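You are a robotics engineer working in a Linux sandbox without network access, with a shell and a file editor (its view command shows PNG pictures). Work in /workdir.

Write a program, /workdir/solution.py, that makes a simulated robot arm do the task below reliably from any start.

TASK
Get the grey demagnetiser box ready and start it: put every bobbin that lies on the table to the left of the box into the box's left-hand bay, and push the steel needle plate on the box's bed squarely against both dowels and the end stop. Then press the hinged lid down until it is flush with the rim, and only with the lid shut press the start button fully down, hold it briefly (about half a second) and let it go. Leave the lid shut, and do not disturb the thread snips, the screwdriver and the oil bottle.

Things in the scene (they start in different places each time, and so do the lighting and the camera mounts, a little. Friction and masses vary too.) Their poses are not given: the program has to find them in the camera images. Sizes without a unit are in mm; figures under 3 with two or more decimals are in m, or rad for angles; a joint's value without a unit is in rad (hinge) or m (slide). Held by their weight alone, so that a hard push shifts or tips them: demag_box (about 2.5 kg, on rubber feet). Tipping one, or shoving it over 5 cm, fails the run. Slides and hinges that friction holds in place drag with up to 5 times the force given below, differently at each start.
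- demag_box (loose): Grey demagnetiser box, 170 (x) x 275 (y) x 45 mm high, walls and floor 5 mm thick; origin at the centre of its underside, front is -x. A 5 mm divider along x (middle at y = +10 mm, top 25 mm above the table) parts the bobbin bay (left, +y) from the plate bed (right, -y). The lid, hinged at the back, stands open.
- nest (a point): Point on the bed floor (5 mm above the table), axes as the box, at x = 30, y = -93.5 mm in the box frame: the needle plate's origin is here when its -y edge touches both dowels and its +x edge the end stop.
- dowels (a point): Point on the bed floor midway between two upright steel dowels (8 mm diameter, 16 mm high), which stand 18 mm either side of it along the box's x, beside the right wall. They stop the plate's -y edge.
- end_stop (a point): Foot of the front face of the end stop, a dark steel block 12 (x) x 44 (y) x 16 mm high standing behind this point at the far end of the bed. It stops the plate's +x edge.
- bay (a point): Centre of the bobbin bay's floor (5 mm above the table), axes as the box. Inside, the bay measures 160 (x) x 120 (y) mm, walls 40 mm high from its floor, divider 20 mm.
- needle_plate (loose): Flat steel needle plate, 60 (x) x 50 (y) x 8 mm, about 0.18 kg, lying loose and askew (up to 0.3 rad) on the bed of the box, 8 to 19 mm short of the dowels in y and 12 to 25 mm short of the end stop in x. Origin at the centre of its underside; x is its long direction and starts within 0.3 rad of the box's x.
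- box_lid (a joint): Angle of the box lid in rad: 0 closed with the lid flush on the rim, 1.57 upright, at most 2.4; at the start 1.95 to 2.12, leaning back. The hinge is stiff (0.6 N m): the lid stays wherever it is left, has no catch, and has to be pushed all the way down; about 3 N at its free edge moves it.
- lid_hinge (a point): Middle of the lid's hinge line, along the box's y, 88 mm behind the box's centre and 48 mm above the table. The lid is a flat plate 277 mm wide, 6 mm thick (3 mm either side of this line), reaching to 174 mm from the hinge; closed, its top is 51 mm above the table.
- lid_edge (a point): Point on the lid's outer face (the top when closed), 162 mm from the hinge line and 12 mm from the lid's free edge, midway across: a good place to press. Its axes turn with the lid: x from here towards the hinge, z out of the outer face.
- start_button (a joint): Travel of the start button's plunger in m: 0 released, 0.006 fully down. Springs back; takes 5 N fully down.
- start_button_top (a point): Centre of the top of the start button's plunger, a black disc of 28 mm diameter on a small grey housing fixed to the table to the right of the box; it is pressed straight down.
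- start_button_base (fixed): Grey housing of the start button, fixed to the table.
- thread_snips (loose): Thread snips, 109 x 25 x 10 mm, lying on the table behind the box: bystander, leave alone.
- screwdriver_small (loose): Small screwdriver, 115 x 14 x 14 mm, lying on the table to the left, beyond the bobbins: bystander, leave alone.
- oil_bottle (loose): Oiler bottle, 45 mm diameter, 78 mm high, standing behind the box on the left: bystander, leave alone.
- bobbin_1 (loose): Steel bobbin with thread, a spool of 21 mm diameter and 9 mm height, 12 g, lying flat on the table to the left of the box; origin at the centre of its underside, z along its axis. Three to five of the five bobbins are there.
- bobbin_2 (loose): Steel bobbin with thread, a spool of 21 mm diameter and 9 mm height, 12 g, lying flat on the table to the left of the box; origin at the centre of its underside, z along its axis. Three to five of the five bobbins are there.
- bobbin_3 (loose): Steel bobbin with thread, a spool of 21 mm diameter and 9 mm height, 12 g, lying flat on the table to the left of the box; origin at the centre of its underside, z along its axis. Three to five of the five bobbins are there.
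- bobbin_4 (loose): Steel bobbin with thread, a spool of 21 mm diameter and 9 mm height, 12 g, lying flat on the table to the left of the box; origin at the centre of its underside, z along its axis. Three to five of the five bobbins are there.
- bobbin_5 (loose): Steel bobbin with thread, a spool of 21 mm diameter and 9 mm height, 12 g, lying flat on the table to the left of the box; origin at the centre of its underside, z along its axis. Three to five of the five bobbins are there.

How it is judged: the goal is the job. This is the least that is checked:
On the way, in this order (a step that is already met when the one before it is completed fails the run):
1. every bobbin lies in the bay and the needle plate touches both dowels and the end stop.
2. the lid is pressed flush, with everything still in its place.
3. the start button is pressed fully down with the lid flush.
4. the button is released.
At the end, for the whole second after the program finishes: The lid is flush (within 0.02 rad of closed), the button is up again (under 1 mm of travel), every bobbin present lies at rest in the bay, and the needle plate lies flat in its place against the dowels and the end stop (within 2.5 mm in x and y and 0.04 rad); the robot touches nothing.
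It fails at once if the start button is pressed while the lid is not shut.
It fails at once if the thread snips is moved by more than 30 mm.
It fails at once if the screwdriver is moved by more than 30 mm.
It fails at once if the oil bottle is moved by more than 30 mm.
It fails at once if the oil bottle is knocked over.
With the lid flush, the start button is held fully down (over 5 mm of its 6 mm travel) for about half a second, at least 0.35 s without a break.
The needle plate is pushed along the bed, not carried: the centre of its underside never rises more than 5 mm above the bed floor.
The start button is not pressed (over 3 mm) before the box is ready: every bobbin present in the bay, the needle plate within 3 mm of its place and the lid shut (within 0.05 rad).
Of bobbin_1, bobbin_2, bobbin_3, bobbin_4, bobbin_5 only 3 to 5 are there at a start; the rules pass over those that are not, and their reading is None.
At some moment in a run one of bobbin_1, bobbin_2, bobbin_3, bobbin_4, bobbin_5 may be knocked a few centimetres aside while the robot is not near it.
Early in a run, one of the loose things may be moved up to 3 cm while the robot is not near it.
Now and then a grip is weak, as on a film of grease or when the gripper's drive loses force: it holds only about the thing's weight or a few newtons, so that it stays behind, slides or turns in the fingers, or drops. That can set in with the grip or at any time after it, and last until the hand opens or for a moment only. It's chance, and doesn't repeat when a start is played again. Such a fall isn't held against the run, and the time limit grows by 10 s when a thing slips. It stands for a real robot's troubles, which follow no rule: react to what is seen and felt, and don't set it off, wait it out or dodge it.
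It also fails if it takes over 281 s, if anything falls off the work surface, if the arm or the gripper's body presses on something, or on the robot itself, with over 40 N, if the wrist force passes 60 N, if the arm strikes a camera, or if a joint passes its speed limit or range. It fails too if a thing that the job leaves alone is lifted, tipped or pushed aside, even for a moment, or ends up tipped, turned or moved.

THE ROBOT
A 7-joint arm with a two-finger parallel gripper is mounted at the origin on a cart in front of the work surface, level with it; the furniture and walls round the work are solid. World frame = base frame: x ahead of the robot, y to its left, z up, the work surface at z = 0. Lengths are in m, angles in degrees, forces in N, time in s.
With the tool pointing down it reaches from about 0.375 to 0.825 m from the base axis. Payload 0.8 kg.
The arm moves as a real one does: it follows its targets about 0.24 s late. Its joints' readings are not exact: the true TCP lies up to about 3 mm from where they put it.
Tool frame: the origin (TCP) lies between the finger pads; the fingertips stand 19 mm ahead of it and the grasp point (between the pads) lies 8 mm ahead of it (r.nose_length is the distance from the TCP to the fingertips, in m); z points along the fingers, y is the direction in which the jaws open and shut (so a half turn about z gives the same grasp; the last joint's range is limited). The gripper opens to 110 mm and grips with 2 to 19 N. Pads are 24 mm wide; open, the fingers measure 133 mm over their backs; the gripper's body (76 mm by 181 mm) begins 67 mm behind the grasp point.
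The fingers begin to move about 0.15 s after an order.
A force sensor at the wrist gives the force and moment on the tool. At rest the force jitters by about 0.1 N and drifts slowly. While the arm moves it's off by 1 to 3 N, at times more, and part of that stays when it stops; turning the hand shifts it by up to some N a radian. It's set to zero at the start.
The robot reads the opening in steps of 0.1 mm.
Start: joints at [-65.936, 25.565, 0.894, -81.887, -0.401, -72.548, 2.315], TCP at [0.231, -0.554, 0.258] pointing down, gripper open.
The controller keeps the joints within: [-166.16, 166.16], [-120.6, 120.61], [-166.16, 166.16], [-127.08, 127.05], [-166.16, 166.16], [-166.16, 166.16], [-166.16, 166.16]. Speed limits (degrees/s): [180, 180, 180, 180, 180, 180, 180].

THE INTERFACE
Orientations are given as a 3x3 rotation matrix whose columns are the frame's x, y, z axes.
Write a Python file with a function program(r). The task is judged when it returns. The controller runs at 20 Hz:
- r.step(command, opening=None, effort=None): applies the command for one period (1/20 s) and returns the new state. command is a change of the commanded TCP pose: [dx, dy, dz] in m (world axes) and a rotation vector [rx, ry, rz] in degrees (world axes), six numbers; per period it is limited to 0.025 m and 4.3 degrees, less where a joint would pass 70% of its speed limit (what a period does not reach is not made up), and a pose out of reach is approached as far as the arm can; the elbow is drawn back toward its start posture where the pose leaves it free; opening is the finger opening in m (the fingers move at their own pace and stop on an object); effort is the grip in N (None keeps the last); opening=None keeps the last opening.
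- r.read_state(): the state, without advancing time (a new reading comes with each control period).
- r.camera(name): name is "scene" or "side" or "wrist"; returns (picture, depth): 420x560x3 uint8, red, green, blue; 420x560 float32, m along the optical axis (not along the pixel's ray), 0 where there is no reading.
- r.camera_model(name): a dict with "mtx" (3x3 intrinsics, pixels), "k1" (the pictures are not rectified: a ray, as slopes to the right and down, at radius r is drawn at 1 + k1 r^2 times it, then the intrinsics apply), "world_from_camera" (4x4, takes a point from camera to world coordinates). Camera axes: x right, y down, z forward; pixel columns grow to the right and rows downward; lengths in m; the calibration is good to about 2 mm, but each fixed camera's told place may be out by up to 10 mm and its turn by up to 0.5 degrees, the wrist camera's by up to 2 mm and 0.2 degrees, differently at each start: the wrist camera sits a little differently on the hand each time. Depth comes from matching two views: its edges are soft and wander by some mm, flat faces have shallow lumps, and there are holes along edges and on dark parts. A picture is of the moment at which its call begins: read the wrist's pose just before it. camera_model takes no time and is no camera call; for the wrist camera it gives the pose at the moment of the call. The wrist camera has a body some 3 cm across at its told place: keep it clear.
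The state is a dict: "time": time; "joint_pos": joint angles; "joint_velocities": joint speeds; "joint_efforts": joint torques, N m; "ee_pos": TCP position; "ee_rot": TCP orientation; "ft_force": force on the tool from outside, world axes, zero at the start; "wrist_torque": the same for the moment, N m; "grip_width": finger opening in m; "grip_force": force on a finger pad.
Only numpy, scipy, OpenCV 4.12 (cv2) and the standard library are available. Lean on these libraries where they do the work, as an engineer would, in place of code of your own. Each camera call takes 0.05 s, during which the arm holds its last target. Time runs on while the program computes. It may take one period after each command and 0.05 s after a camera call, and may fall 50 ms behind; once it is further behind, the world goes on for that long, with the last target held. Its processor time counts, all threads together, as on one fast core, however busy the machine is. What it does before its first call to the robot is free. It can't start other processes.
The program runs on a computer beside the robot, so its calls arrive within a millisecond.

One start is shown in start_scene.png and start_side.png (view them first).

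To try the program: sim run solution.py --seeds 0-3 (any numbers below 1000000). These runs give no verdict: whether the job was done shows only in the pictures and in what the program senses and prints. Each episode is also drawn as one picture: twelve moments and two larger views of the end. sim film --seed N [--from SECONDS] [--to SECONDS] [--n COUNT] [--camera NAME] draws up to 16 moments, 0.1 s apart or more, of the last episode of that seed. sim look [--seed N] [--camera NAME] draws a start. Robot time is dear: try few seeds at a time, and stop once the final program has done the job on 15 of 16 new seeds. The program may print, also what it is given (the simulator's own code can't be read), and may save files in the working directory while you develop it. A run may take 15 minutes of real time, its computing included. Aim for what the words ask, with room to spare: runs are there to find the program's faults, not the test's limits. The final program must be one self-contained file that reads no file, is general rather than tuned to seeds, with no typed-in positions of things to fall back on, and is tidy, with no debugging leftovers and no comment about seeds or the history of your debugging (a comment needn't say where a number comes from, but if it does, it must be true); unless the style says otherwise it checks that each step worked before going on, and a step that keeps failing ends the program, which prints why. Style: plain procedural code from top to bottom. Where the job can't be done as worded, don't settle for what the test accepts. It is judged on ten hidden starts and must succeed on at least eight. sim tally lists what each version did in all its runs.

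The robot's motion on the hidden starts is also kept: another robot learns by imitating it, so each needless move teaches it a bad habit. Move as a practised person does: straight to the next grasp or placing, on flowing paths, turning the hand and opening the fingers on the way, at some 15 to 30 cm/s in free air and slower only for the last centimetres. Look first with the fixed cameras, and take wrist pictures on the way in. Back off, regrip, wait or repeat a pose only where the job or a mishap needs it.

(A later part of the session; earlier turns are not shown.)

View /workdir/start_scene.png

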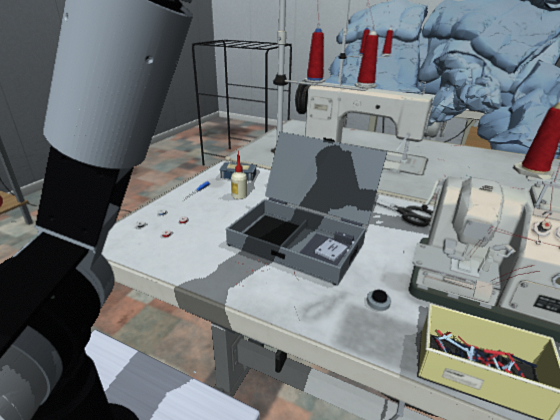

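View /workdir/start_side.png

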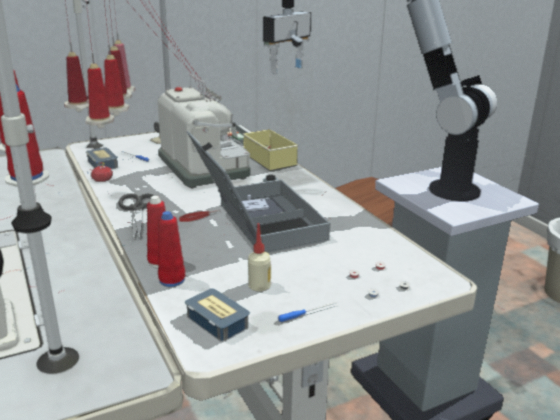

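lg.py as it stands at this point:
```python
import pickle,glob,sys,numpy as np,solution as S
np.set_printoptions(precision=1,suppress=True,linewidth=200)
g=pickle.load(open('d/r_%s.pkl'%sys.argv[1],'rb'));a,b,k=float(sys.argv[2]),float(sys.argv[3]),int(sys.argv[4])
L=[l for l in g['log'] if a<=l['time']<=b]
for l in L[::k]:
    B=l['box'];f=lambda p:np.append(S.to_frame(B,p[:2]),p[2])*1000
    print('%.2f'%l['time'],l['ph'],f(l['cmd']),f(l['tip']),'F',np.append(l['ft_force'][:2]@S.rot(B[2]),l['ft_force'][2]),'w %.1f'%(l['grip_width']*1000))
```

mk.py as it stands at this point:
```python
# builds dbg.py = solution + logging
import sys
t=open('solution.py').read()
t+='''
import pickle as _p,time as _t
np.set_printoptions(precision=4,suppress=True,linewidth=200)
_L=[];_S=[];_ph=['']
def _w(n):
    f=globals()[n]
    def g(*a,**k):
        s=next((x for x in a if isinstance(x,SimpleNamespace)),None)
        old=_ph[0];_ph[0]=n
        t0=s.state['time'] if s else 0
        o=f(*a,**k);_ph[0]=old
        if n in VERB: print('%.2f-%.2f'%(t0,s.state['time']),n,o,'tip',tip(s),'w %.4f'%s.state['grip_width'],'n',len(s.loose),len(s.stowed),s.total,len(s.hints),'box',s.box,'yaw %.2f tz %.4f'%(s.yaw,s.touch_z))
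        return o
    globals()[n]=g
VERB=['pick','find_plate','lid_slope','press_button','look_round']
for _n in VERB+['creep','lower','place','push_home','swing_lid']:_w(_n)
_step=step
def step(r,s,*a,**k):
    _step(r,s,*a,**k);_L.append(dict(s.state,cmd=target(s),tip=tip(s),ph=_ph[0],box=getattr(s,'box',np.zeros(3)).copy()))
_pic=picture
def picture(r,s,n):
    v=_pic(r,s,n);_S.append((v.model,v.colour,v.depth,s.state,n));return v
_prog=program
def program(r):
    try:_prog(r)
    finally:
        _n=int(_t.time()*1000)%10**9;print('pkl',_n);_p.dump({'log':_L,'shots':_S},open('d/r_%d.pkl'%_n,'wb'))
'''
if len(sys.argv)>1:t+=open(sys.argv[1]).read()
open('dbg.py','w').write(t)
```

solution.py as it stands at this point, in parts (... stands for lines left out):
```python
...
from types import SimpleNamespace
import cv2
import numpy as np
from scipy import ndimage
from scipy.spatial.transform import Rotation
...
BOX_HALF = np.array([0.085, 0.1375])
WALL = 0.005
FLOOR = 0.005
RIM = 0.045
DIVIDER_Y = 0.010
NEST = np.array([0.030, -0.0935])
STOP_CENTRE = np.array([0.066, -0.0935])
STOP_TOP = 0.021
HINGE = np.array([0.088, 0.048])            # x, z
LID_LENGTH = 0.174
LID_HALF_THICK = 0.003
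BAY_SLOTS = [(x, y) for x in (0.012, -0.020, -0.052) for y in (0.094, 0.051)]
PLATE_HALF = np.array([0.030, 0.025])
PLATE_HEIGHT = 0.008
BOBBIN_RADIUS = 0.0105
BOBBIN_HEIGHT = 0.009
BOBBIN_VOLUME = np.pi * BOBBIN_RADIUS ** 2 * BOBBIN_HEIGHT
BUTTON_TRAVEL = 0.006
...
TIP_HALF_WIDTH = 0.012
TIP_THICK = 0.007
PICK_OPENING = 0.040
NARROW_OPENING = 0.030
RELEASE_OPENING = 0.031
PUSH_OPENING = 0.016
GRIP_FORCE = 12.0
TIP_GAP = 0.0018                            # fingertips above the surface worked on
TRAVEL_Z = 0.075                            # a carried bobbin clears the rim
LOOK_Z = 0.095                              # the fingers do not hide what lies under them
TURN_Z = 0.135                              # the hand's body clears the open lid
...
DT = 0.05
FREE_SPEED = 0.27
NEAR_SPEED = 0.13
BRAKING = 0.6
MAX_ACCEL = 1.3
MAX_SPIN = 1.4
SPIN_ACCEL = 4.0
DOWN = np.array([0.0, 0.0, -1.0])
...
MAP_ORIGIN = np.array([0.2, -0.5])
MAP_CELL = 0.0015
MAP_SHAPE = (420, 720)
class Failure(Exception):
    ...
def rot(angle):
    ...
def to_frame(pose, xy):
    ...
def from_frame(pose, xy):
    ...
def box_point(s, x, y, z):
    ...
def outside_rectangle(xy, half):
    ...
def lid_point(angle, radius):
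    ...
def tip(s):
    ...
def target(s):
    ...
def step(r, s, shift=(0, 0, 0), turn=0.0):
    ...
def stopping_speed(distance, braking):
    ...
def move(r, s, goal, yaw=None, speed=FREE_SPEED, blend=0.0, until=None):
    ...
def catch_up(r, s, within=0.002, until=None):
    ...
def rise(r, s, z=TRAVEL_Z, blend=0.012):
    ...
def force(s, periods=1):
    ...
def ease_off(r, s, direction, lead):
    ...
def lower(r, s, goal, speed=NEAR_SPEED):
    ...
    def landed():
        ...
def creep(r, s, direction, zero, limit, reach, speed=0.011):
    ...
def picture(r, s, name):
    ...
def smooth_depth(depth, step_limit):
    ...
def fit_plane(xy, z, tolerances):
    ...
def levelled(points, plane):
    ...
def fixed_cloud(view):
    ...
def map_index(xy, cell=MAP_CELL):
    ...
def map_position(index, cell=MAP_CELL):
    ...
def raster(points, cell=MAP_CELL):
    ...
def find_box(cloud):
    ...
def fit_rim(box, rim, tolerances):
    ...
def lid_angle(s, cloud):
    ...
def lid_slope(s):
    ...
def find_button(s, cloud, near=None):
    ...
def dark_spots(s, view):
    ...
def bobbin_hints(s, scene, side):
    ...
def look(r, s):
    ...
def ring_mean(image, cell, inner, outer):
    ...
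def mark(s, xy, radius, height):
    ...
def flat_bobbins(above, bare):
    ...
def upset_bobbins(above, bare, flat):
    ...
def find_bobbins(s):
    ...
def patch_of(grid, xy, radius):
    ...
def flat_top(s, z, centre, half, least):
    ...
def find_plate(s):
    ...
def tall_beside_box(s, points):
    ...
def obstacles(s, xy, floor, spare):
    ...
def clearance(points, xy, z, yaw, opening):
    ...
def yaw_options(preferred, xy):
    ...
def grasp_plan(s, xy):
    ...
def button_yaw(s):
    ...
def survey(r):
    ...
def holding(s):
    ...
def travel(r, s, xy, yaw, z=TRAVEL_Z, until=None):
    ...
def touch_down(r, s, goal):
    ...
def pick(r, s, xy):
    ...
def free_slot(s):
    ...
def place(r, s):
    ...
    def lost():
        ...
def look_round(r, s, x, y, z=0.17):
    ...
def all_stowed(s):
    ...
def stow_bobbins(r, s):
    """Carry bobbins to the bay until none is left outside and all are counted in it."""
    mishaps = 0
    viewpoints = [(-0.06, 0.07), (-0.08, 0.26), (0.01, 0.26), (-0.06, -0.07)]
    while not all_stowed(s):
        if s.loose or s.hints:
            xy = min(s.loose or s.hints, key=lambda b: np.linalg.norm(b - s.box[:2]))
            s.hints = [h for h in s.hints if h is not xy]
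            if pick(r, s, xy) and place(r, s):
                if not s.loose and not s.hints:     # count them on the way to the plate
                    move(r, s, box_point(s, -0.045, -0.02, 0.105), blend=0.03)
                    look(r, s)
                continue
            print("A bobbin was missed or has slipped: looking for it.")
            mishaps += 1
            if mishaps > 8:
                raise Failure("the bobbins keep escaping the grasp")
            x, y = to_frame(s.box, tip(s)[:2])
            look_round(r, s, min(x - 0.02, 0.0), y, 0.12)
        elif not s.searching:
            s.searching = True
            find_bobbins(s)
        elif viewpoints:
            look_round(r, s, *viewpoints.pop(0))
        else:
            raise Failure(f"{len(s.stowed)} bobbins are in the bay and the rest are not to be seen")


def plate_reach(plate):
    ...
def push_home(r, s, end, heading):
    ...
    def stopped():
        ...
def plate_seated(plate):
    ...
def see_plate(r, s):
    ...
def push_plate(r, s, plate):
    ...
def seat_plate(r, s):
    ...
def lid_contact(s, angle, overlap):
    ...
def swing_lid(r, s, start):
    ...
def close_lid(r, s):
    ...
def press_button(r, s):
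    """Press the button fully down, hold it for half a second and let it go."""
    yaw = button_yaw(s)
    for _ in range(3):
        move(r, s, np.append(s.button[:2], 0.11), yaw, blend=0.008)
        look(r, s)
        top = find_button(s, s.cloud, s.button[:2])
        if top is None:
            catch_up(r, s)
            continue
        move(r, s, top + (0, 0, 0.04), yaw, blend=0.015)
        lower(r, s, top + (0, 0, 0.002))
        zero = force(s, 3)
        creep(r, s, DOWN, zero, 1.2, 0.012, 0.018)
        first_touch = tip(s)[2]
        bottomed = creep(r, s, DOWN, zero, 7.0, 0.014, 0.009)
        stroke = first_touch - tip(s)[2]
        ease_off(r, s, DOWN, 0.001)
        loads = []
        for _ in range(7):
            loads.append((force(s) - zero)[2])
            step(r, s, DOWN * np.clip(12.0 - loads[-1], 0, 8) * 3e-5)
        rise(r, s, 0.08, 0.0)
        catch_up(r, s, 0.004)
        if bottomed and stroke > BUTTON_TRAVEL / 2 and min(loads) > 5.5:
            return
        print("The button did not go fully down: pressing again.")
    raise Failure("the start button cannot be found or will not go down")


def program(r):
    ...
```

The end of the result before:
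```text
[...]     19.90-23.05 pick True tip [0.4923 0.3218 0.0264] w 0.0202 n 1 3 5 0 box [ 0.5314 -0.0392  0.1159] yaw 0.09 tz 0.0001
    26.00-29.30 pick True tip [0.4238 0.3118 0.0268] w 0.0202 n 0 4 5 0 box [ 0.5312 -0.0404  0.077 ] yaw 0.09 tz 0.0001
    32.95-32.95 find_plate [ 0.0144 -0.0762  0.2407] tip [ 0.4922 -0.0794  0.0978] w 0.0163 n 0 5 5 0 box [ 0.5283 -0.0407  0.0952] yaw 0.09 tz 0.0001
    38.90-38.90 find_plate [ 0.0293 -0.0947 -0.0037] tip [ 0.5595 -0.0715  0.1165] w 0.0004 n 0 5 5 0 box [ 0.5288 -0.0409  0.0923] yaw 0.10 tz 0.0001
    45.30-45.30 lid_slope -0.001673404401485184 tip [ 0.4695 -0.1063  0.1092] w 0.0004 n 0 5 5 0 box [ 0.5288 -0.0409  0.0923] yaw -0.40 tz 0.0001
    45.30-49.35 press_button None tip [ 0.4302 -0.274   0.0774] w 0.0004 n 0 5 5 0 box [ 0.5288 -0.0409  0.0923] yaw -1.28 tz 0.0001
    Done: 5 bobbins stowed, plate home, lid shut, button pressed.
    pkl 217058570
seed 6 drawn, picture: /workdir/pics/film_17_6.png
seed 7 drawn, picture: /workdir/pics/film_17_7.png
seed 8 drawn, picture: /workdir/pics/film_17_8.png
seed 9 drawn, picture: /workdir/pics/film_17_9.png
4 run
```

```bash
cd /workdir; python3 lg.py 217022136 26 33 3;  python3 lg.py 217001301 36.2 37.5 1; python3 lg.py 217001301 4.6 6.3 2; cat > tr.py <<'E'
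import pickle,sys,numpy as np,cv2
g=pickle.load(open('d/r_%s.pkl'%sys.argv[1],'rb'));L=g['log'];P=np.array([l['tip'] for l in L]);T=np.array([l['time'] for l in L])
im=np.full((1100,1400,3),255,np.uint8)
def pl(u,v,c):cv2.polylines(im,[np.c_[u,v].astype(np.int32)],0,c,1,cv2.LINE_AA)
pl(550-P[:,1]*1400,1100-P[:,0]*1400,(200,0,0));pl(550-P[:,1]*1400,1090-P[:,2]*1000,(0,0,200))
v=np.linalg.norm(np.diff(P,axis=0),axis=1)/np.diff(T);pl(T[1:]/T[-1]*1400,120-v*350,(0,120,0))
cv2.imwrite('pics/a.png',im)
E
python3 tr.py 217058570
```

View /workdir/pics/a.png

View /workdir/pics/film_17_9.png

```text
26.02  [-36.9 -54.4  95.8] [-33.5  -7.   95.1] F [-1.9  1.3 -0.8] w 22.2
26.17  [-36.2 -74.8  95.2] [-34.6 -37.9  96.9] F [-2.2  0.1 -0.1] w 16.3
26.37  [-36.7 -86.9  77.1] [-32.1 -70.2  97. ] F [-2.3  1.2  0.6] w 16.0
26.52  [-41.3 -87.7  54.5] [-33.5 -81.4  87.3] F [-1.8  0.8 -0. ] w 16.0
26.67 lower [-42.1 -87.8  35. ] [-38.6 -87.4  66.8] F [-2.   0.3  1. ] w 16.0
26.82 lower [-42.9 -87.9  16. ] [-41.2 -90.8  47.4] F [-2.8  1.3  0.4] w 16.0
26.97 lower [-43.3 -88.    6.8] [-42.4 -91.1  28.5] F [-2.4  0.4 -0.7] w 16.0
27.12 lower [-43.3 -88.    6.8] [-43.3 -89.6  14.7] F [-2.1  0.7 -0.2] w 16.0
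27.27 lower [-43.3 -88.    6.8] [-43.2 -88.9   9.8] F [-2.   1.  -0.3] w 16.0
27.42 push_home [-39.4 -87.2   6.8] [-43.  -88.5   8.5] F [-2.1  1.  -0. ] w 16.0
27.57 push_home [-33.5 -86.1   6.8] [-43.7 -87.8   6.7] F [-2.8  1.  -0.2] w 16.0
27.72 push_home [-27.6 -85.    6.8] [-39.  -86.8   6.4] F [-2.5  1.   0. ] w 16.0
27.87 push_home [-21.7 -83.9   6.8] [-31.7 -85.9   7. ] F [-2.5  1.1  0.1] w 16.0
28.02 push_home [-15.8 -82.7   6.8] [-25.2 -84.8   7.2] F [-2.4  0.9 -0.3] w 16.0
28.17 push_home [-12.  -82.    6.8] [-19.  -83.7   7.4] F [-2.6  0.6 -0.3] w 16.0
28.32 creep [-10.4 -82.    6.8] [-14.1 -82.7   7.5] F [-2.6  1.3 -0.1] w 16.0
28.47 creep [ -8.7 -82.    6.8] [-11.6 -82.3   7.5] F [-2.8  0.8 -0.3] w 16.0
28.62 creep [ -7.1 -82.    6.8] [-10.8 -82.3   7.5] F [-5.8  1.8  3.6] w 16.0
28.77 push_home [-15.7 -82.    6.8] [-10.7 -82.4   7.4] F [-9.3  1.8  7.1] w 16.0
28.92  [-15.7 -82.   10.1] [-10.8 -82.4   6.9] F [-6.3  1.8  3.6] w 16.0
29.07  [-14.  -80.   24.5] [-11.2 -82.6   9.4] F [-2.   1.  -0.2] w 16.0
29.22  [ -1.8 -66.3  26. ] [-13.3 -81.9  18.5] F [-2.3  0.8  0.4] w 12.9
29.37  [ 11.1 -51.7  26.4] [ -8.6 -74.2  24.1] F [-2.6  0.5 -0.1] w 0.9
29.52  [ 23.3 -38.   26.8] [  5.3 -60.   28.2] F [-1.7  1.4  0.5] w 0.4
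29.67 lower [ 27.3 -33.5  20.5] [ 17.2 -45.8  27.9] F [-2.5  0.7 -0.1] w 0.4
29.82 lower [ 27.9 -32.9   9.1] [ 24.3 -37.2  24. ] F [-2.2  1.2  0.3] w 0.4
29.97 lower [ 28.  -32.7   6.8] [ 26.4 -34.5  15. ] F [-2.2  1.   0.1] w 0.4
30.12 lower [ 28.  -32.7   6.8] [ 27.1 -33.6   9.6] F [-2.2  1.1 -0.1] w 0.4
30.27 push_home [ 28.3 -36.7   6.8] [ 27.8 -33.    8.2] F [-2.4  0.7  0.1] w 0.4
30.42 push_home [ 28.7 -42.7   6.8] [ 28.2 -33.5   7.9] F [-2.3  1.3  0. ] w 0.4
30.57 push_home [ 29.1 -48.7   6.8] [ 28.6 -38.9   7.7] F [-2.1  1.  -0.1] w 0.4
30.72 push_home [ 29.6 -54.7   6.8] [ 29.1 -45.5   7.6] F [-2.4  1.1  0.1] w 0.4
30.87 push_home [ 30.  -60.4   6.8] [ 29.5 -51.5   7.5] F [-2.5  1.2 -0. ] w 0.4
31.02 creep [ 30.  -61.6   6.8] [ 30.  -57.4   7.5] F [-2.3  0.9 -0.4] w 0.4
31.17 creep [ 30.  -63.2   6.8] [ 30.1 -60.6   7.5] F [-2.7  1.2  0. ] w 0.4
31.32 creep [ 30.  -64.9   6.8] [ 30.1 -62.2   7.5] F [-2.8  2.9  0.8] w 0.4
31.47 creep [ 30.  -66.5   6.8] [ 30.1 -62.3   7.4] F [-3.5  4.9  2.9] w 0.4
31.62 push_home [ 30.  -57.3   6.8] [ 30.2 -62.4   7.3] F [-3.8  5.6  3.3] w 0.4
31.77  [ 30.  -57.3  10.1] [ 30.3 -62.1   7.4] F [-2.   0.9  0.2] w 0.4
31.92  [ 30.  -57.3  37.7] [ 29.2 -60.1   8.1] F [-2.4  1.  -0.7] w 0.4
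32.07  [ 30.  -57.3  62.7] [ 29.  -58.   24.8] F [-2.7  0.9 -0.2] w 0.4
32.22  [ 29.4 -50.8  86.1] [ 30.7 -57.6  49.8] F [-2.7  0.8 -0.1] w 0.4
32.37  [ 27.8 -32.3 122.1] [ 29.8 -53.5  73.5] F [-2.7  0.4 -0.3] w 0.4
32.52  [ 26.4 -15.5 154.7] [ 29.  -41.4 104.6] F [-2.9  1.7 -0.8] w 0.4
32.72 swing_lid [ 35.   -3.3 179.4] [ 28.5 -21.6 145.6] F [-2.6  1.3  0.4] w 0.4
32.87 swing_lid [ 66.1  -1.2 201. ] [ 32.8 -12.3 167.9] F [-3.1  1.4 -0.4] w 0.4
36.20 creep [ -87.2 -254.2   17.3] [ -87.  -254.5   22.1] F [0.2 0.1 0.2] w 0.4
36.25 creep [ -87.2 -254.2   16.4] [ -87.1 -254.5   21.4] F [-0.1  0.3  2.1] w 0.4
36.30 creep [ -87.2 -254.2   15.9] [ -87.1 -254.5   20.6] F [-0.6  0.6  2.2] w 0.4
36.35 creep [ -87.2 -254.2   15.5] [ -87.  -254.5   19.8] F [-0.3  0.6  2.7] w 0.4
36.40 creep [ -87.2 -254.2   15. ] [ -87.1 -254.5   19. ] F [-0.3  0.7  2.9] w 0.4
36.45 creep [ -87.2 -254.2   14.6] [ -87.  -254.5   18.3] F [-0.7  0.9  3.6] w 0.4
36.50 creep [ -87.2 -254.2   14.1] [ -87.  -254.5   17.6] F [-0.6  1.1  3.9] w 0.4
36.55 creep [ -87.2 -254.2   13.7] [ -87.1 -254.5   17.1] F [-0.7  1.   4.2] w 0.4
36.60 creep [ -87.2 -254.2   13.2] [ -87.  -254.5   16.5] F [-0.9  1.3  4.5] w 0.4
36.65 creep [ -87.2 -254.2   12.8] [ -87.1 -254.5   16. ] F [-0.7  1.5  6.7] w 0.4
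36.70 creep [ -87.2 -254.2   12.3] [ -87.  -254.5   15.9] F [-2.   2.9 13.3] w 0.4
36.75 press_button [ -87.2 -254.2   14.9] [ -87.  -254.5   15.8] F [-3.5  4.5 18. ] w 0.4
36.80 press_button [ -87.2 -254.2   14.9] [ -87.  -254.6   15.8] F [-5.   5.9 22.6] w 0.4
36.85 press_button [ -87.2 -254.2   14.9] [ -87.  -254.6   15.7] F [-6.   6.9 26.3] w 0.4
36.90 press_button [ -87.2 -254.2   14.9] [ -87.  -254.6   15.7] F [-5.2  6.2 24.3] w 0.4
36.95 press_button [ -87.2 -254.2   14.9] [ -87.  -254.6   15.8] F [-4.4  5.8 22.5] w 0.4
37.00 press_button [ -87.2 -254.2   14.9] [ -87.  -254.6   15.8] F [-4.2  5.5 21.9] w 0.4
37.05 press_button [ -87.2 -254.2   14.9] [ -87.  -254.6   15.8] F [-4.1  4.9 21.4] w 0.4
37.10 press_button [ -87.2 -254.2   14.9] [ -87.  -254.6   15.8] F [-4.1  5.1 20.7] w 0.4
37.15 press_button [ -87.2 -254.2   18.2] [ -87.  -254.6   15.8] F [-3.7  4.7 20.5] w 0.4
37.20 press_button [ -87.2 -254.2   24.7] [ -87.  -254.6   15.8] F [-3.4  4.3 18.2] w 0.4
37.25 press_button [ -87.2 -254.2   34.4] [ -87.  -254.6   16. ] F [-1.9  2.5  9.6] w 0.4
37.30 press_button [ -87.2 -254.2   45.4] [ -87.  -254.5   16.7] F [ 0.9 -0.   3.9] w 0.4
37.35 press_button [ -87.2 -254.2   54.9] [ -87.4 -254.3   19.4] F [ 3.5 -1.9  2.2] w 0.4
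37.40 press_button [ -87.2 -254.2   62.8] [ -89.6 -253.    24. ] F [ 0.   0.4 -1.1] w 0.4
37.45 press_button [ -87.2 -254.2   69.3] [ -91.2 -252.    30.2] F [-0.1  0.3 -0.6] w 0.4
37.50 press_button [ -87.2 -254.2   74.3] [ -91.7 -251.7   37.6] F [-0.3 -0.3  0.2] w 0.4
4.60 lower [ 28.9 278.2   3.8] [ 30.2 278.2  20.3] F [-4.4 -1.3  0. ] w 40.0
4.70 lower [ 28.9 278.2   3.8] [ 29.4 277.9  11.9] F [-4.4 -0.8 -0. ] w 40.0
4.80 lower [ 28.9 278.2   3.8] [ 29.2 277.9   7.8] F [-3.9 -0.9  0.2] w 40.0
4.90 creep [ 28.9 278.2   3.3] [ 28.9 277.8   6. ] F [-4.1 -0.6 -0.1] w 40.0
5.00 creep [ 28.9 278.2   2.2] [ 28.4 277.6   4.9] F [-4.1 -0.8  0.1] w 40.0
5.10 creep [ 28.9 278.2   1.1] [ 27.8 277.3   3.6] F [-4.  -0.9  0.1] w 40.0
5.20 creep [ 28.9 278.2  -0. ] [ 27.2 277.    2.2] F [-4.3 -0.9  0. ] w 40.0
5.30 creep [ 28.9 278.2  -1.1] [ 26.7 276.8   0.8] F [-4.3 -0.8 -0.1] w 40.0
5.40 creep [ 28.9 278.2  -2.2] [ 27.2 277.1  -0. ] F [-4.2 -0.9  0.2] w 40.0
5.50 creep [ 28.9 278.2  -3.3] [ 28.  277.4  -0.7] F [-4.  -0.7  0.3] w 40.0
5.60 creep [ 28.9 278.2  -4.4] [ 28.5 277.6  -1.5] F [-4.5 -0.9  0.1] w 40.0
5.70 creep [ 28.9 278.2  -5.5] [ 28.7 277.7  -2.5] F [-4.4 -0.6  0.1] w 40.0
5.80 creep [ 28.9 278.2  -6.6] [ 28.8 277.8  -3.3] F [-6.2 -1.4  5.6] w 40.0
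5.90 pick [ 28.9 278.2   1.8] [ 28.8 277.8   0. ] F [-7.  -1.5  6.2] w 40.0
6.00 pick [ 28.9 278.2   1.8] [ 28.8 277.8   0.1] F [-4.4 -0.9  0.1] w 40.0
6.10 pick [ 28.9 278.2   1.8] [ 29.1 278.    0.5] F [-4.1 -0.7  0.1] w 37.0
6.20 pick [ 28.9 278.2   1.8] [ 29.  277.9   0.9] F [-4.3 -0.7  0.2] w 24.6
6.30 pick [ 28.9 278.2   1.8] [ 28.9 277.8   1.2] F [-4.3 -0.7 -0.1] w 20.3
```

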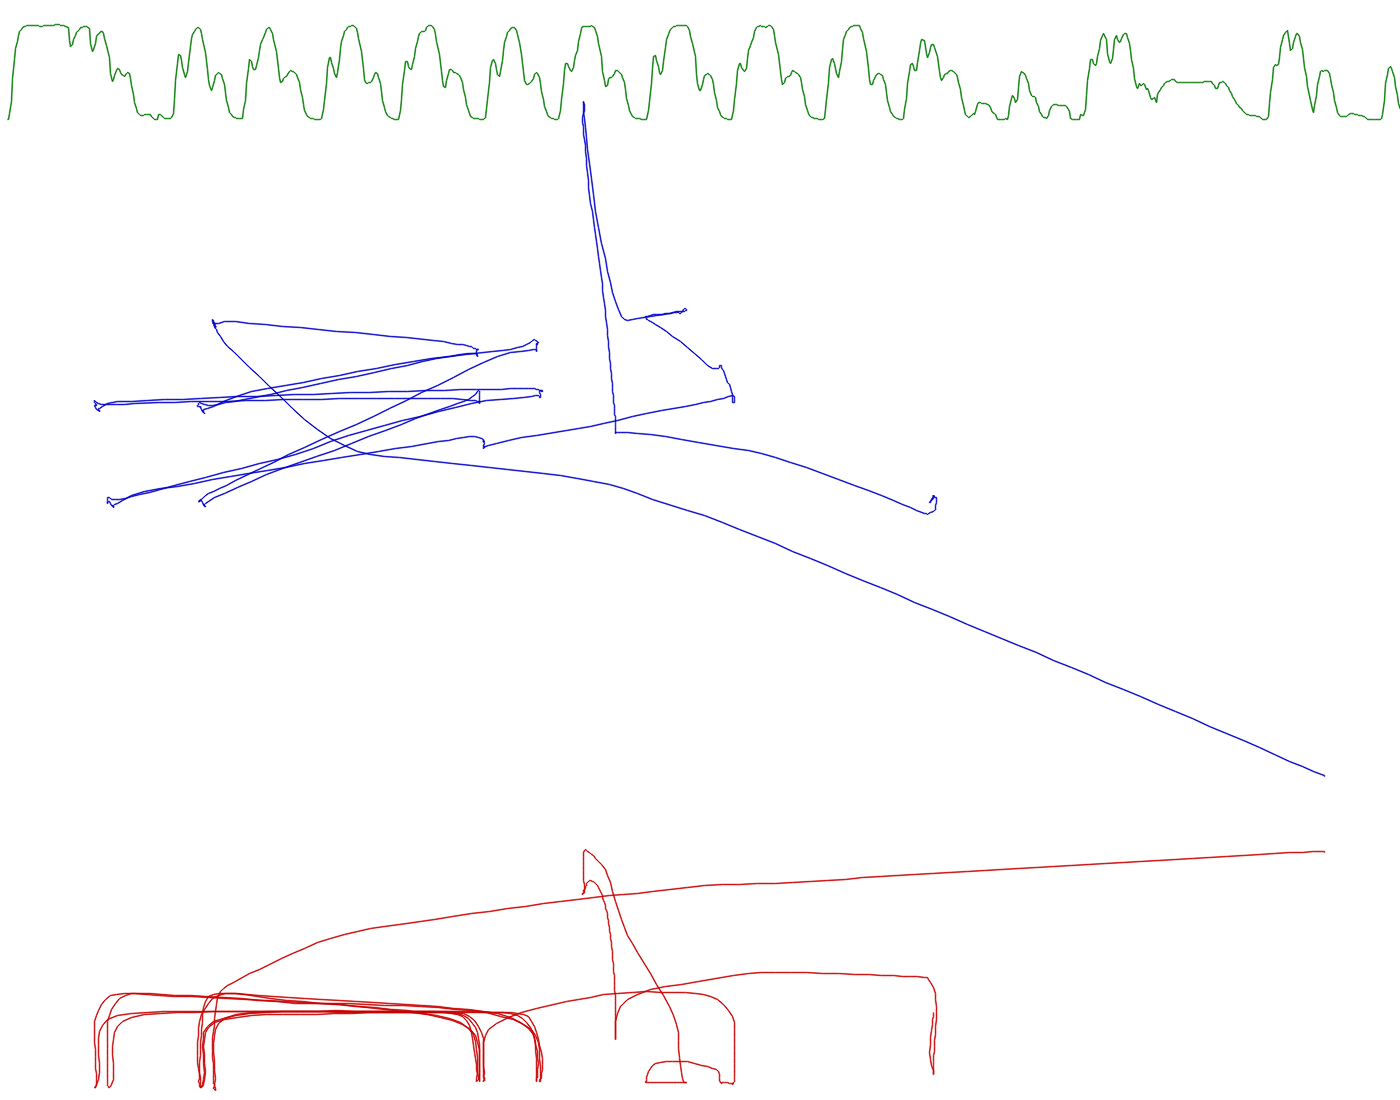

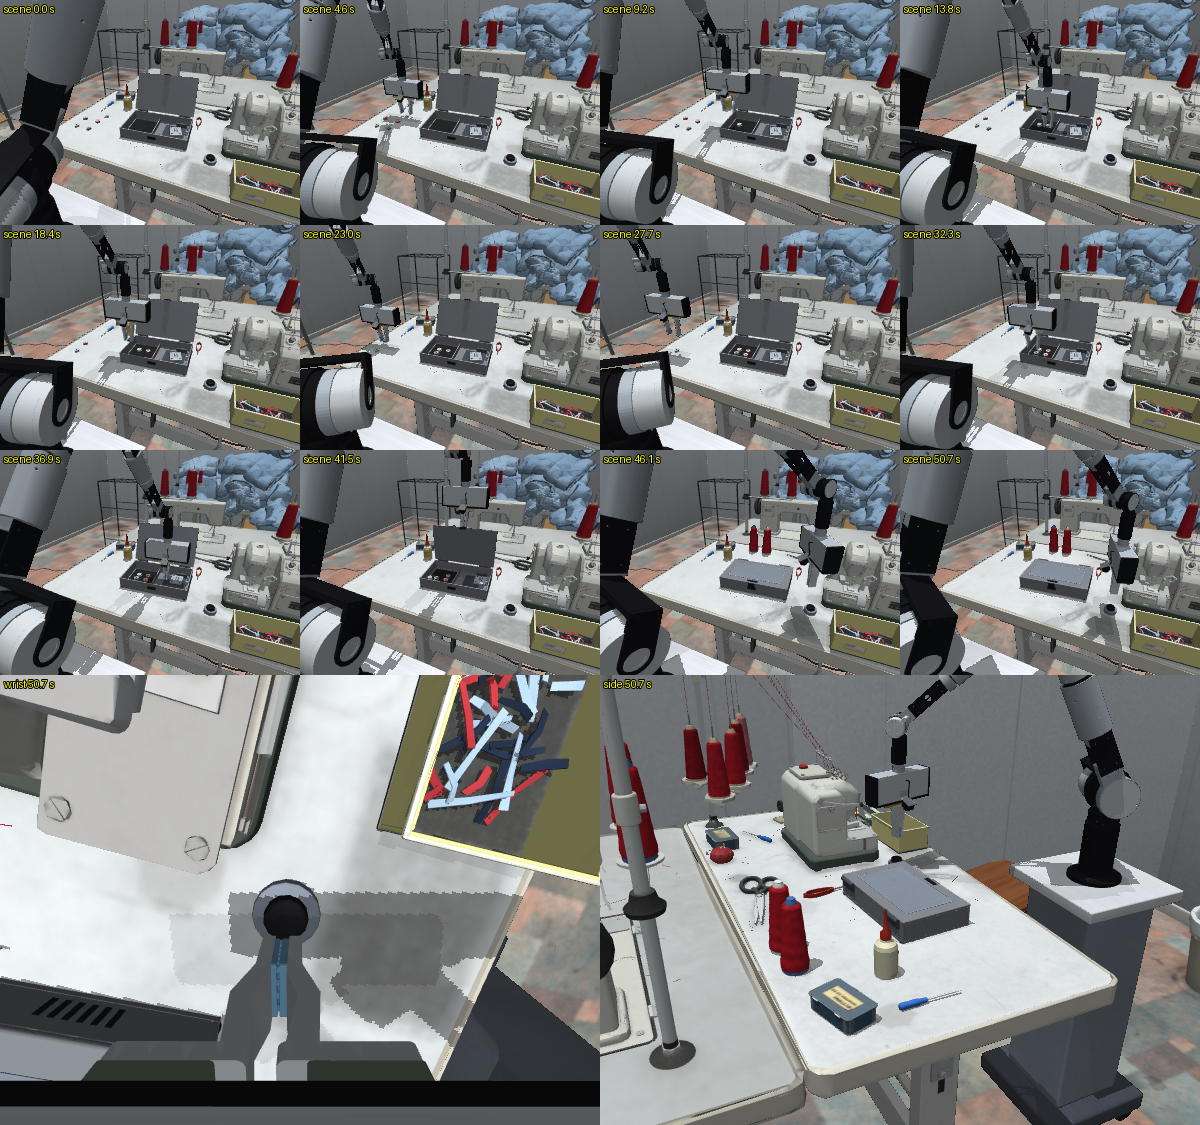

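```bash
cd /workdir; cat > e4.py <<'E'
exec(open('ed.py').read())
sub("creep(r, s, DOWN, zero, 1.2, 0.012, 0.018)","creep(r, s, DOWN, zero, 1.2, 0.012, 0.013)")
sub("7.0, 0.014, 0.009)","7.0, 0.014, 0.008)")
sub("        ease_off(r, s, DOWN, 0.001)","        ease_off(r, s, DOWN, 0.0005)")
sub("        for _ in range(7):\n            loads","        for _ in range(4):                  # the arm's lag adds about 0.3 s to these periods\n            loads")
sub("np.linalg.norm(b - s.box[:2]))","np.linalg.norm(b - target(s)[:2]))")
save()
E
python3 e4.py; cat > inj.py <<'E'
_thr=[.245,None,.225,None,.205,None,.185,None];_st={'n':0,'cur':None}
_pl=place
def place(r,s):
    _st['cur']=_thr.pop(0) if _thr else None
    o=_pl(r,s);_st['cur']=None;return o
_s2=step
def step(r,s,*a,**k):
    if _st['cur'] and tip(s)[2]>.045 and to_frame(s.box,tip(s)[:2])[1]<_st['cur']:
        _st['cur']=None;_st['n']=3;print('DROP',s.state['time'])
    if _st['n']:
        _st['n']-=1;o=s.opening;s.opening=.028;_s2(r,s,*a,**k);s.opening=o
    else:_s2(r,s,*a,**k)
_gp=grasp_plan
def grasp_plan(s,xy):
    o=_gp(s,xy);print('   plan',to_frame(s.box,xy),round(o[1]-s.box[2],2),o[2],round(np.linalg.norm(o[0][:2]-xy),3));return o
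E
python3 mk.py inj.py; sim run dbg.py --seeds 10-12
```

```text
seed 10: stopped at 25.39 s: the force at the wrist passed 60 N (25.39 s)
  peaks (forces smoothed over 0.04 s; joint_speed as a share of its limit): {'wrist_N': 60.02, 'joint_speed': 0.4}
  printed:
       plan [-0.0679  0.2841] 0.0 0.04 0.0
       plan [-0.0664  0.2815] 0.0 0.04 0.0
    3.10-6.15 pick True tip [0.4947 0.2398 0.029 ] w 0.0202 n 3 0 4 0 box [ 0.5346 -0.046  -0.0946] yaw -0.09 tz 0.0007
    DROP 6.65
    A bobbin was missed or has slipped: looking for it.
    7.20-7.80 look_round None tip [0.5384 0.063  0.1084] w 0.0398 n 4 0 4 0 box [ 0.5331 -0.0481 -0.094 ] yaw -0.09 tz 0.0007
       plan [-0.0197  0.1726] 1.05 0.04 0.0
       plan [-0.0191  0.1695] 1.16 0.04 0.0
    7.80-10.95 pick True tip [0.5286 0.1222 0.0282] w 0.0202 n 3 0 4 0 box [ 0.534  -0.0476 -0.0884] yaw 1.07 tz 0.0007
       plan [-0.0019  0.288 ] 0.0 0.04 0.0
       plan [-0.0003  0.2868] -0.01 0.04 0.0
    14.15-17.00 pick True tip [0.5575 0.237  0.0264] w 0.0201 n 2 1 4 0 box [ 0.5348 -0.0462 -0.0952] yaw -0.10 tz 0.0007
    DROP 17.6
    A bobbin was missed or has slipped: looking for it.
    18.15-18.75 look_round None tip [0.5403 0.023  0.108 ] w 0.0398 n 3 1 4 0 box [ 0.533  -0.0484 -0.0969] yaw -0.09 tz 0.0007
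       plan [0.0117 0.1551] 1.23 0.04 0.0
       plan [0.0125 0.1489] 1.35 0.04 0.0
    18.75-21.15 pick False tip [0.558  0.1042 0.0307] w 0.0401 n 3 1 4 0 box [ 0.5328 -0.0481 -0.0951] yaw 1.25 tz 0.0007
    A bobbin was missed or has slipped: looking for it.
    21.15-22.60 look_round None tip [0.535  0.1045 0.1345] w 0.0400 n 3 1 4 0 box [ 0.5332 -0.0472 -0.0959] yaw -0.05 tz 0.0007
       plan [0.0126 0.1502] -0.65 0.03 0.007
       plan [0.012  0.1508] -1.83 0.04 0.0
       plan [0.0125 0.1518] -1.78 0.04 0.0
    pkl 217195734
seed 11: ran (56.65 s)
  peaks (forces smoothed over 0.04 s; joint_speed as a share of its limit): {'wrist_N': 22.68, 'joint_speed': 0.4}
  printed:
       plan [-0.1185  0.2427] 0.0 0.04 0.0
       plan [-0.118   0.2415] 0.0 0.04 0.0
    3.15-6.25 pick True tip [0.4186 0.2349 0.0292] w 0.0202 n 2 0 3 0 box [ 0.5039 -0.0194 -0.1336] yaw -0.13 tz 0.0009
    DROP 6.35
    A bobbin was missed or has slipped: looking for it.
    6.85-7.75 look_round None tip [0.4577 0.1625 0.1162] w 0.0400 n 3 0 3 0 box [ 0.5037 -0.0197 -0.13  ] yaw -0.13 tz 0.0009
       plan [-0.1054  0.2438] -0.0 0.04 0.0
       plan [-0.1068  0.2404] -0.0 0.04 0.0
    7.75-10.15 pick True tip [0.426  0.2304 0.0271] w 0.0202 n 2 0 3 0 box [ 0.504  -0.0193 -0.1311] yaw -0.13 tz 0.0009
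       plan [-0.0579  0.3336] 0.0 0.04 0.0
       plan [-0.0583  0.3295] 0.0 0.04 0.0
    12.60-15.65 pick True tip [0.4873 0.3119 0.0266] w 0.0202 n 1 1 3 0 box [ 0.5048 -0.0193 -0.1338] yaw -0.13 tz 0.0009
    DROP 16.4
    A bobbin was missed or has slipped: looking for it.
    16.90-17.50 look_round None tip [0.5084 0.0607 0.1104] w 0.0398 n 2 1 3 0 box [ 0.5029 -0.0212 -0.1311] yaw -0.13 tz 0.0009
       plan [-0.0049  0.1564] 1.39 0.03 0.007
       plan [-0.0045  0.1492] 1.51 0.03 0.007
    17.50-20.90 pick True tip [0.5204 0.1335 0.0279] w 0.0202 n 1 1 3 0 box [ 0.5053 -0.0209 -0.1337] yaw 1.38 tz 0.0009
       plan [-0.1248  0.3314] 0.0 0.04 0.0
       plan [-0.0771  0.3508] 0.0 0.04 0.0
       plan [-0.0776  0.3499] 0.0 0.04 0.0
    24.35-28.05 pick True tip [0.4705 0.3352 0.0265] w 0.0202 n 0 2 3 0 box [ 0.5036 -0.0188 -0.136 ] yaw -0.13 tz 0.0009
    DROP 28.95
    A bobbin was missed or has slipped: looking for it.
    29.45-30.15 look_round None tip [0.4839 0.0842 0.1023] w 0.0400 n 1 2 3 0 box [ 0.5031 -0.0208 -0.1318] yaw -0.13 tz 0.0009
       plan [-0.025   0.1625] 1.05 0.03 0.007
       plan [-0.0245  0.1582] 1.51 0.04 0.0
       plan [-0.025   0.1591] 1.46 0.04 0.0
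    30.15-33.95 pick True tip [0.5003 0.1394 0.028 ] w 0.0202 n 0 2 3 0 box [ 0.506  -0.0206 -0.1329] yaw 1.33 tz 0.0009
    38.25-38.25 find_plate [ 0.0071 -0.0767 -0.2333] tip [ 0.4644 -0.0513  0.0994] w 0.0163 n 0 3 3 0 box [ 0.5004 -0.0185 -0.1289] yaw -0.13 tz 0.0009
    44.60-44.60 find_plate [ 0.0293 -0.0942  0.01  ] tip [ 0.5245 -0.0559  0.1158] w 0.0004 n 0 3 3 0 box [ 0.5006 -0.0197 -0.1311] yaw -0.13 tz 0.0009
    51.30-51.30 lid_slope -0.0008184765761627172 tip [ 0.4456 -0.0882  0.1115] w 0.0004 n 0 3 3 0 box [ 0.5006 -0.0197 -0.1311] yaw -0.59 tz 0.0009
    51.30-55.35 press_button None tip [ 0.4353 -0.276   0.0775] w 0.0004 n 0 3 3 0 box [ 0.5006 -0.0197 -0.1311] yaw -1.28 tz 0.0009
    Done: 3 bobbins stowed, plate home, lid shut, button pressed.
    pkl 217275757
seed 12: ran (64.9 s)
  peaks (forces smoothed over 0.04 s; joint_speed as a share of its limit): {'wrist_N': 21.26, 'joint_speed': 0.28}
  printed:
       plan [-0.0333  0.2224] 0.01 0.04 0.0
       plan [-0.0325  0.2215] -0.0 0.04 0.0
    3.30-6.55 pick True tip [0.4969 0.2485 0.0299] w 0.0203 n 4 0 5 0 box [ 0.5108  0.0256 -0.084 ] yaw -0.09 tz -0.0015
    DROP 6.65
    A bobbin was missed or has slipped: looking for it.
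    7.15-7.85 look_round None tip [0.5061 0.1681 0.1125] w 0.0400 n 5 0 5 0 box [ 0.5102  0.0249 -0.0875] yaw -0.08 tz -0.0015
       plan [-0.0283  0.218 ] 0.0 0.04 0.0
       plan [-0.0279  0.2175] 0.0 0.04 0.0
    7.85-10.25 pick True tip [0.498  0.2424 0.027 ] w 0.0201 n 4 0 5 0 box [ 0.5105  0.0254 -0.0863] yaw -0.08 tz -0.0015
       plan [0.026  0.2269] 0.0 0.04 0.0
       plan [0.0264 0.2257] 0.0 0.04 0.0
    12.50-15.10 pick True tip [0.5518 0.2463 0.0263] w 0.0201 n 3 1 5 0 box [ 0.5105  0.0252 -0.0859] yaw -0.09 tz -0.0015
    DROP 15.25
    A bobbin was missed or has slipped: looking for it.
    15.75-16.50 look_round None tip [0.5224 0.1435 0.1121] w 0.0400 n 4 1 5 0 box [ 0.51    0.0244 -0.0889] yaw -0.09 tz -0.0015
       plan [0.0291 0.2027] 0.0 0.04 0.0
       plan [0.029  0.2014] 0.0 0.04 0.0
    16.50-18.95 pick True tip [0.553  0.2228 0.0263] w 0.0201 n 3 1 5 0 box [ 0.5108  0.0255 -0.0887] yaw -0.09 tz -0.0015
       plan [-0.1077  0.2086] 0.0 0.04 0.0
       plan [-0.1081  0.206 ] 0.0 0.04 0.0
    21.30-24.15 pick True tip [0.4165 0.2377 0.0269] w 0.0206 n 2 2 5 0 box [ 0.5105  0.0261 -0.0869] yaw -0.09 tz -0.0015
    DROP 24.3
    A bobbin was missed or has slipped: looking for it.
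    24.80-25.50 look_round None tip [0.4594 0.1599 0.1137] w 0.0400 n 2 2 5 0 box [ 0.5097  0.0251 -0.0872] yaw -0.09 tz -0.0015
       plan [-0.1049  0.2829] 0.0 0.04 0.0
       plan [-0.1037  0.2804] -0.0 0.04 0.0
    25.50-28.25 pick True tip [0.428  0.3116 0.0267] w 0.0202 n 2 2 5 0 box [ 0.511   0.0267 -0.0859] yaw -0.09 tz -0.0015
       plan [-0.1038  0.1883] 0.0 0.04 0.0
       plan [-0.1041  0.1865] 0.0 0.04 0.0
    31.00-33.80 pick True tip [0.4186 0.2183 0.0268] w 0.0202 n 1 3 5 0 box [ 0.51    0.0257 -0.0909] yaw -0.09 tz -0.0015
    DROP 33.95
    A bobbin was missed or has slipped: looking for it.
    34.45-35.10 look_round None tip [0.4642 0.1491 0.113 ] w 0.0400 n 1 3 5 0 box [ 0.5096  0.0247 -0.0861] yaw -0.09 tz -0.0015
       plan [-0.0397  0.2976] -0.0 0.04 0.0
       plan [-0.0407  0.2953] -0.0 0.04 0.0
    35.10-37.90 pick True tip [0.492  0.3224 0.0264] w 0.0202 n 1 3 5 0 box [ 0.5112  0.0263 -0.0877] yaw -0.09 tz -0.0015
       plan [-0.0862  0.1756] 0.0 0.04 0.0
       plan [-0.0853  0.1763] -0.01 0.04 0.0
    40.40-42.90 pick True tip [0.4361 0.2055 0.0267] w 0.0201 n 0 4 5 0 box [ 0.5102  0.0253 -0.0877] yaw -0.09 tz -0.0015
    45.95-45.95 find_plate [ 0.0092 -0.0837 -0.2384] tip [ 0.4718 -0.0101  0.097 ] w 0.0163 n 0 5 5 0 box [ 0.507   0.0269 -0.0881] yaw -0.09 tz -0.0015
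    52.00-52.00 find_plate [ 0.0296 -0.0943  0.0078] tip [ 0.5327 -0.011   0.1156] w 0.0004 n 0 5 5 0 box [ 0.5067  0.0258 -0.0865] yaw -0.09 tz -0.0015
    58.75-58.75 lid_slope -0.00025044170802665235 tip [ 0.4529 -0.0696  0.1124] w 0.0004 n 0 5 5 0 box [ 0.5067  0.0258 -0.0865] yaw -0.17 tz -0.0015
    58.75-63.60 press_button None tip [ 0.4447 -0.2888  0.0764] w 0.0004 n 0 5 5 0 box [ 0.5067  0.0258 -0.0865] yaw -1.22 tz -0.0015
    Done: 5 bobbins stowed, plate home, lid shut, button pressed.
    pkl 217294496
seed 10 drawn, picture: /workdir/pics/film_20_10.png
seed 11 drawn, picture: /workdir/pics/film_20_11.png
seed 12 drawn, picture: /workdir/pics/film_20_12.png
3 run
```

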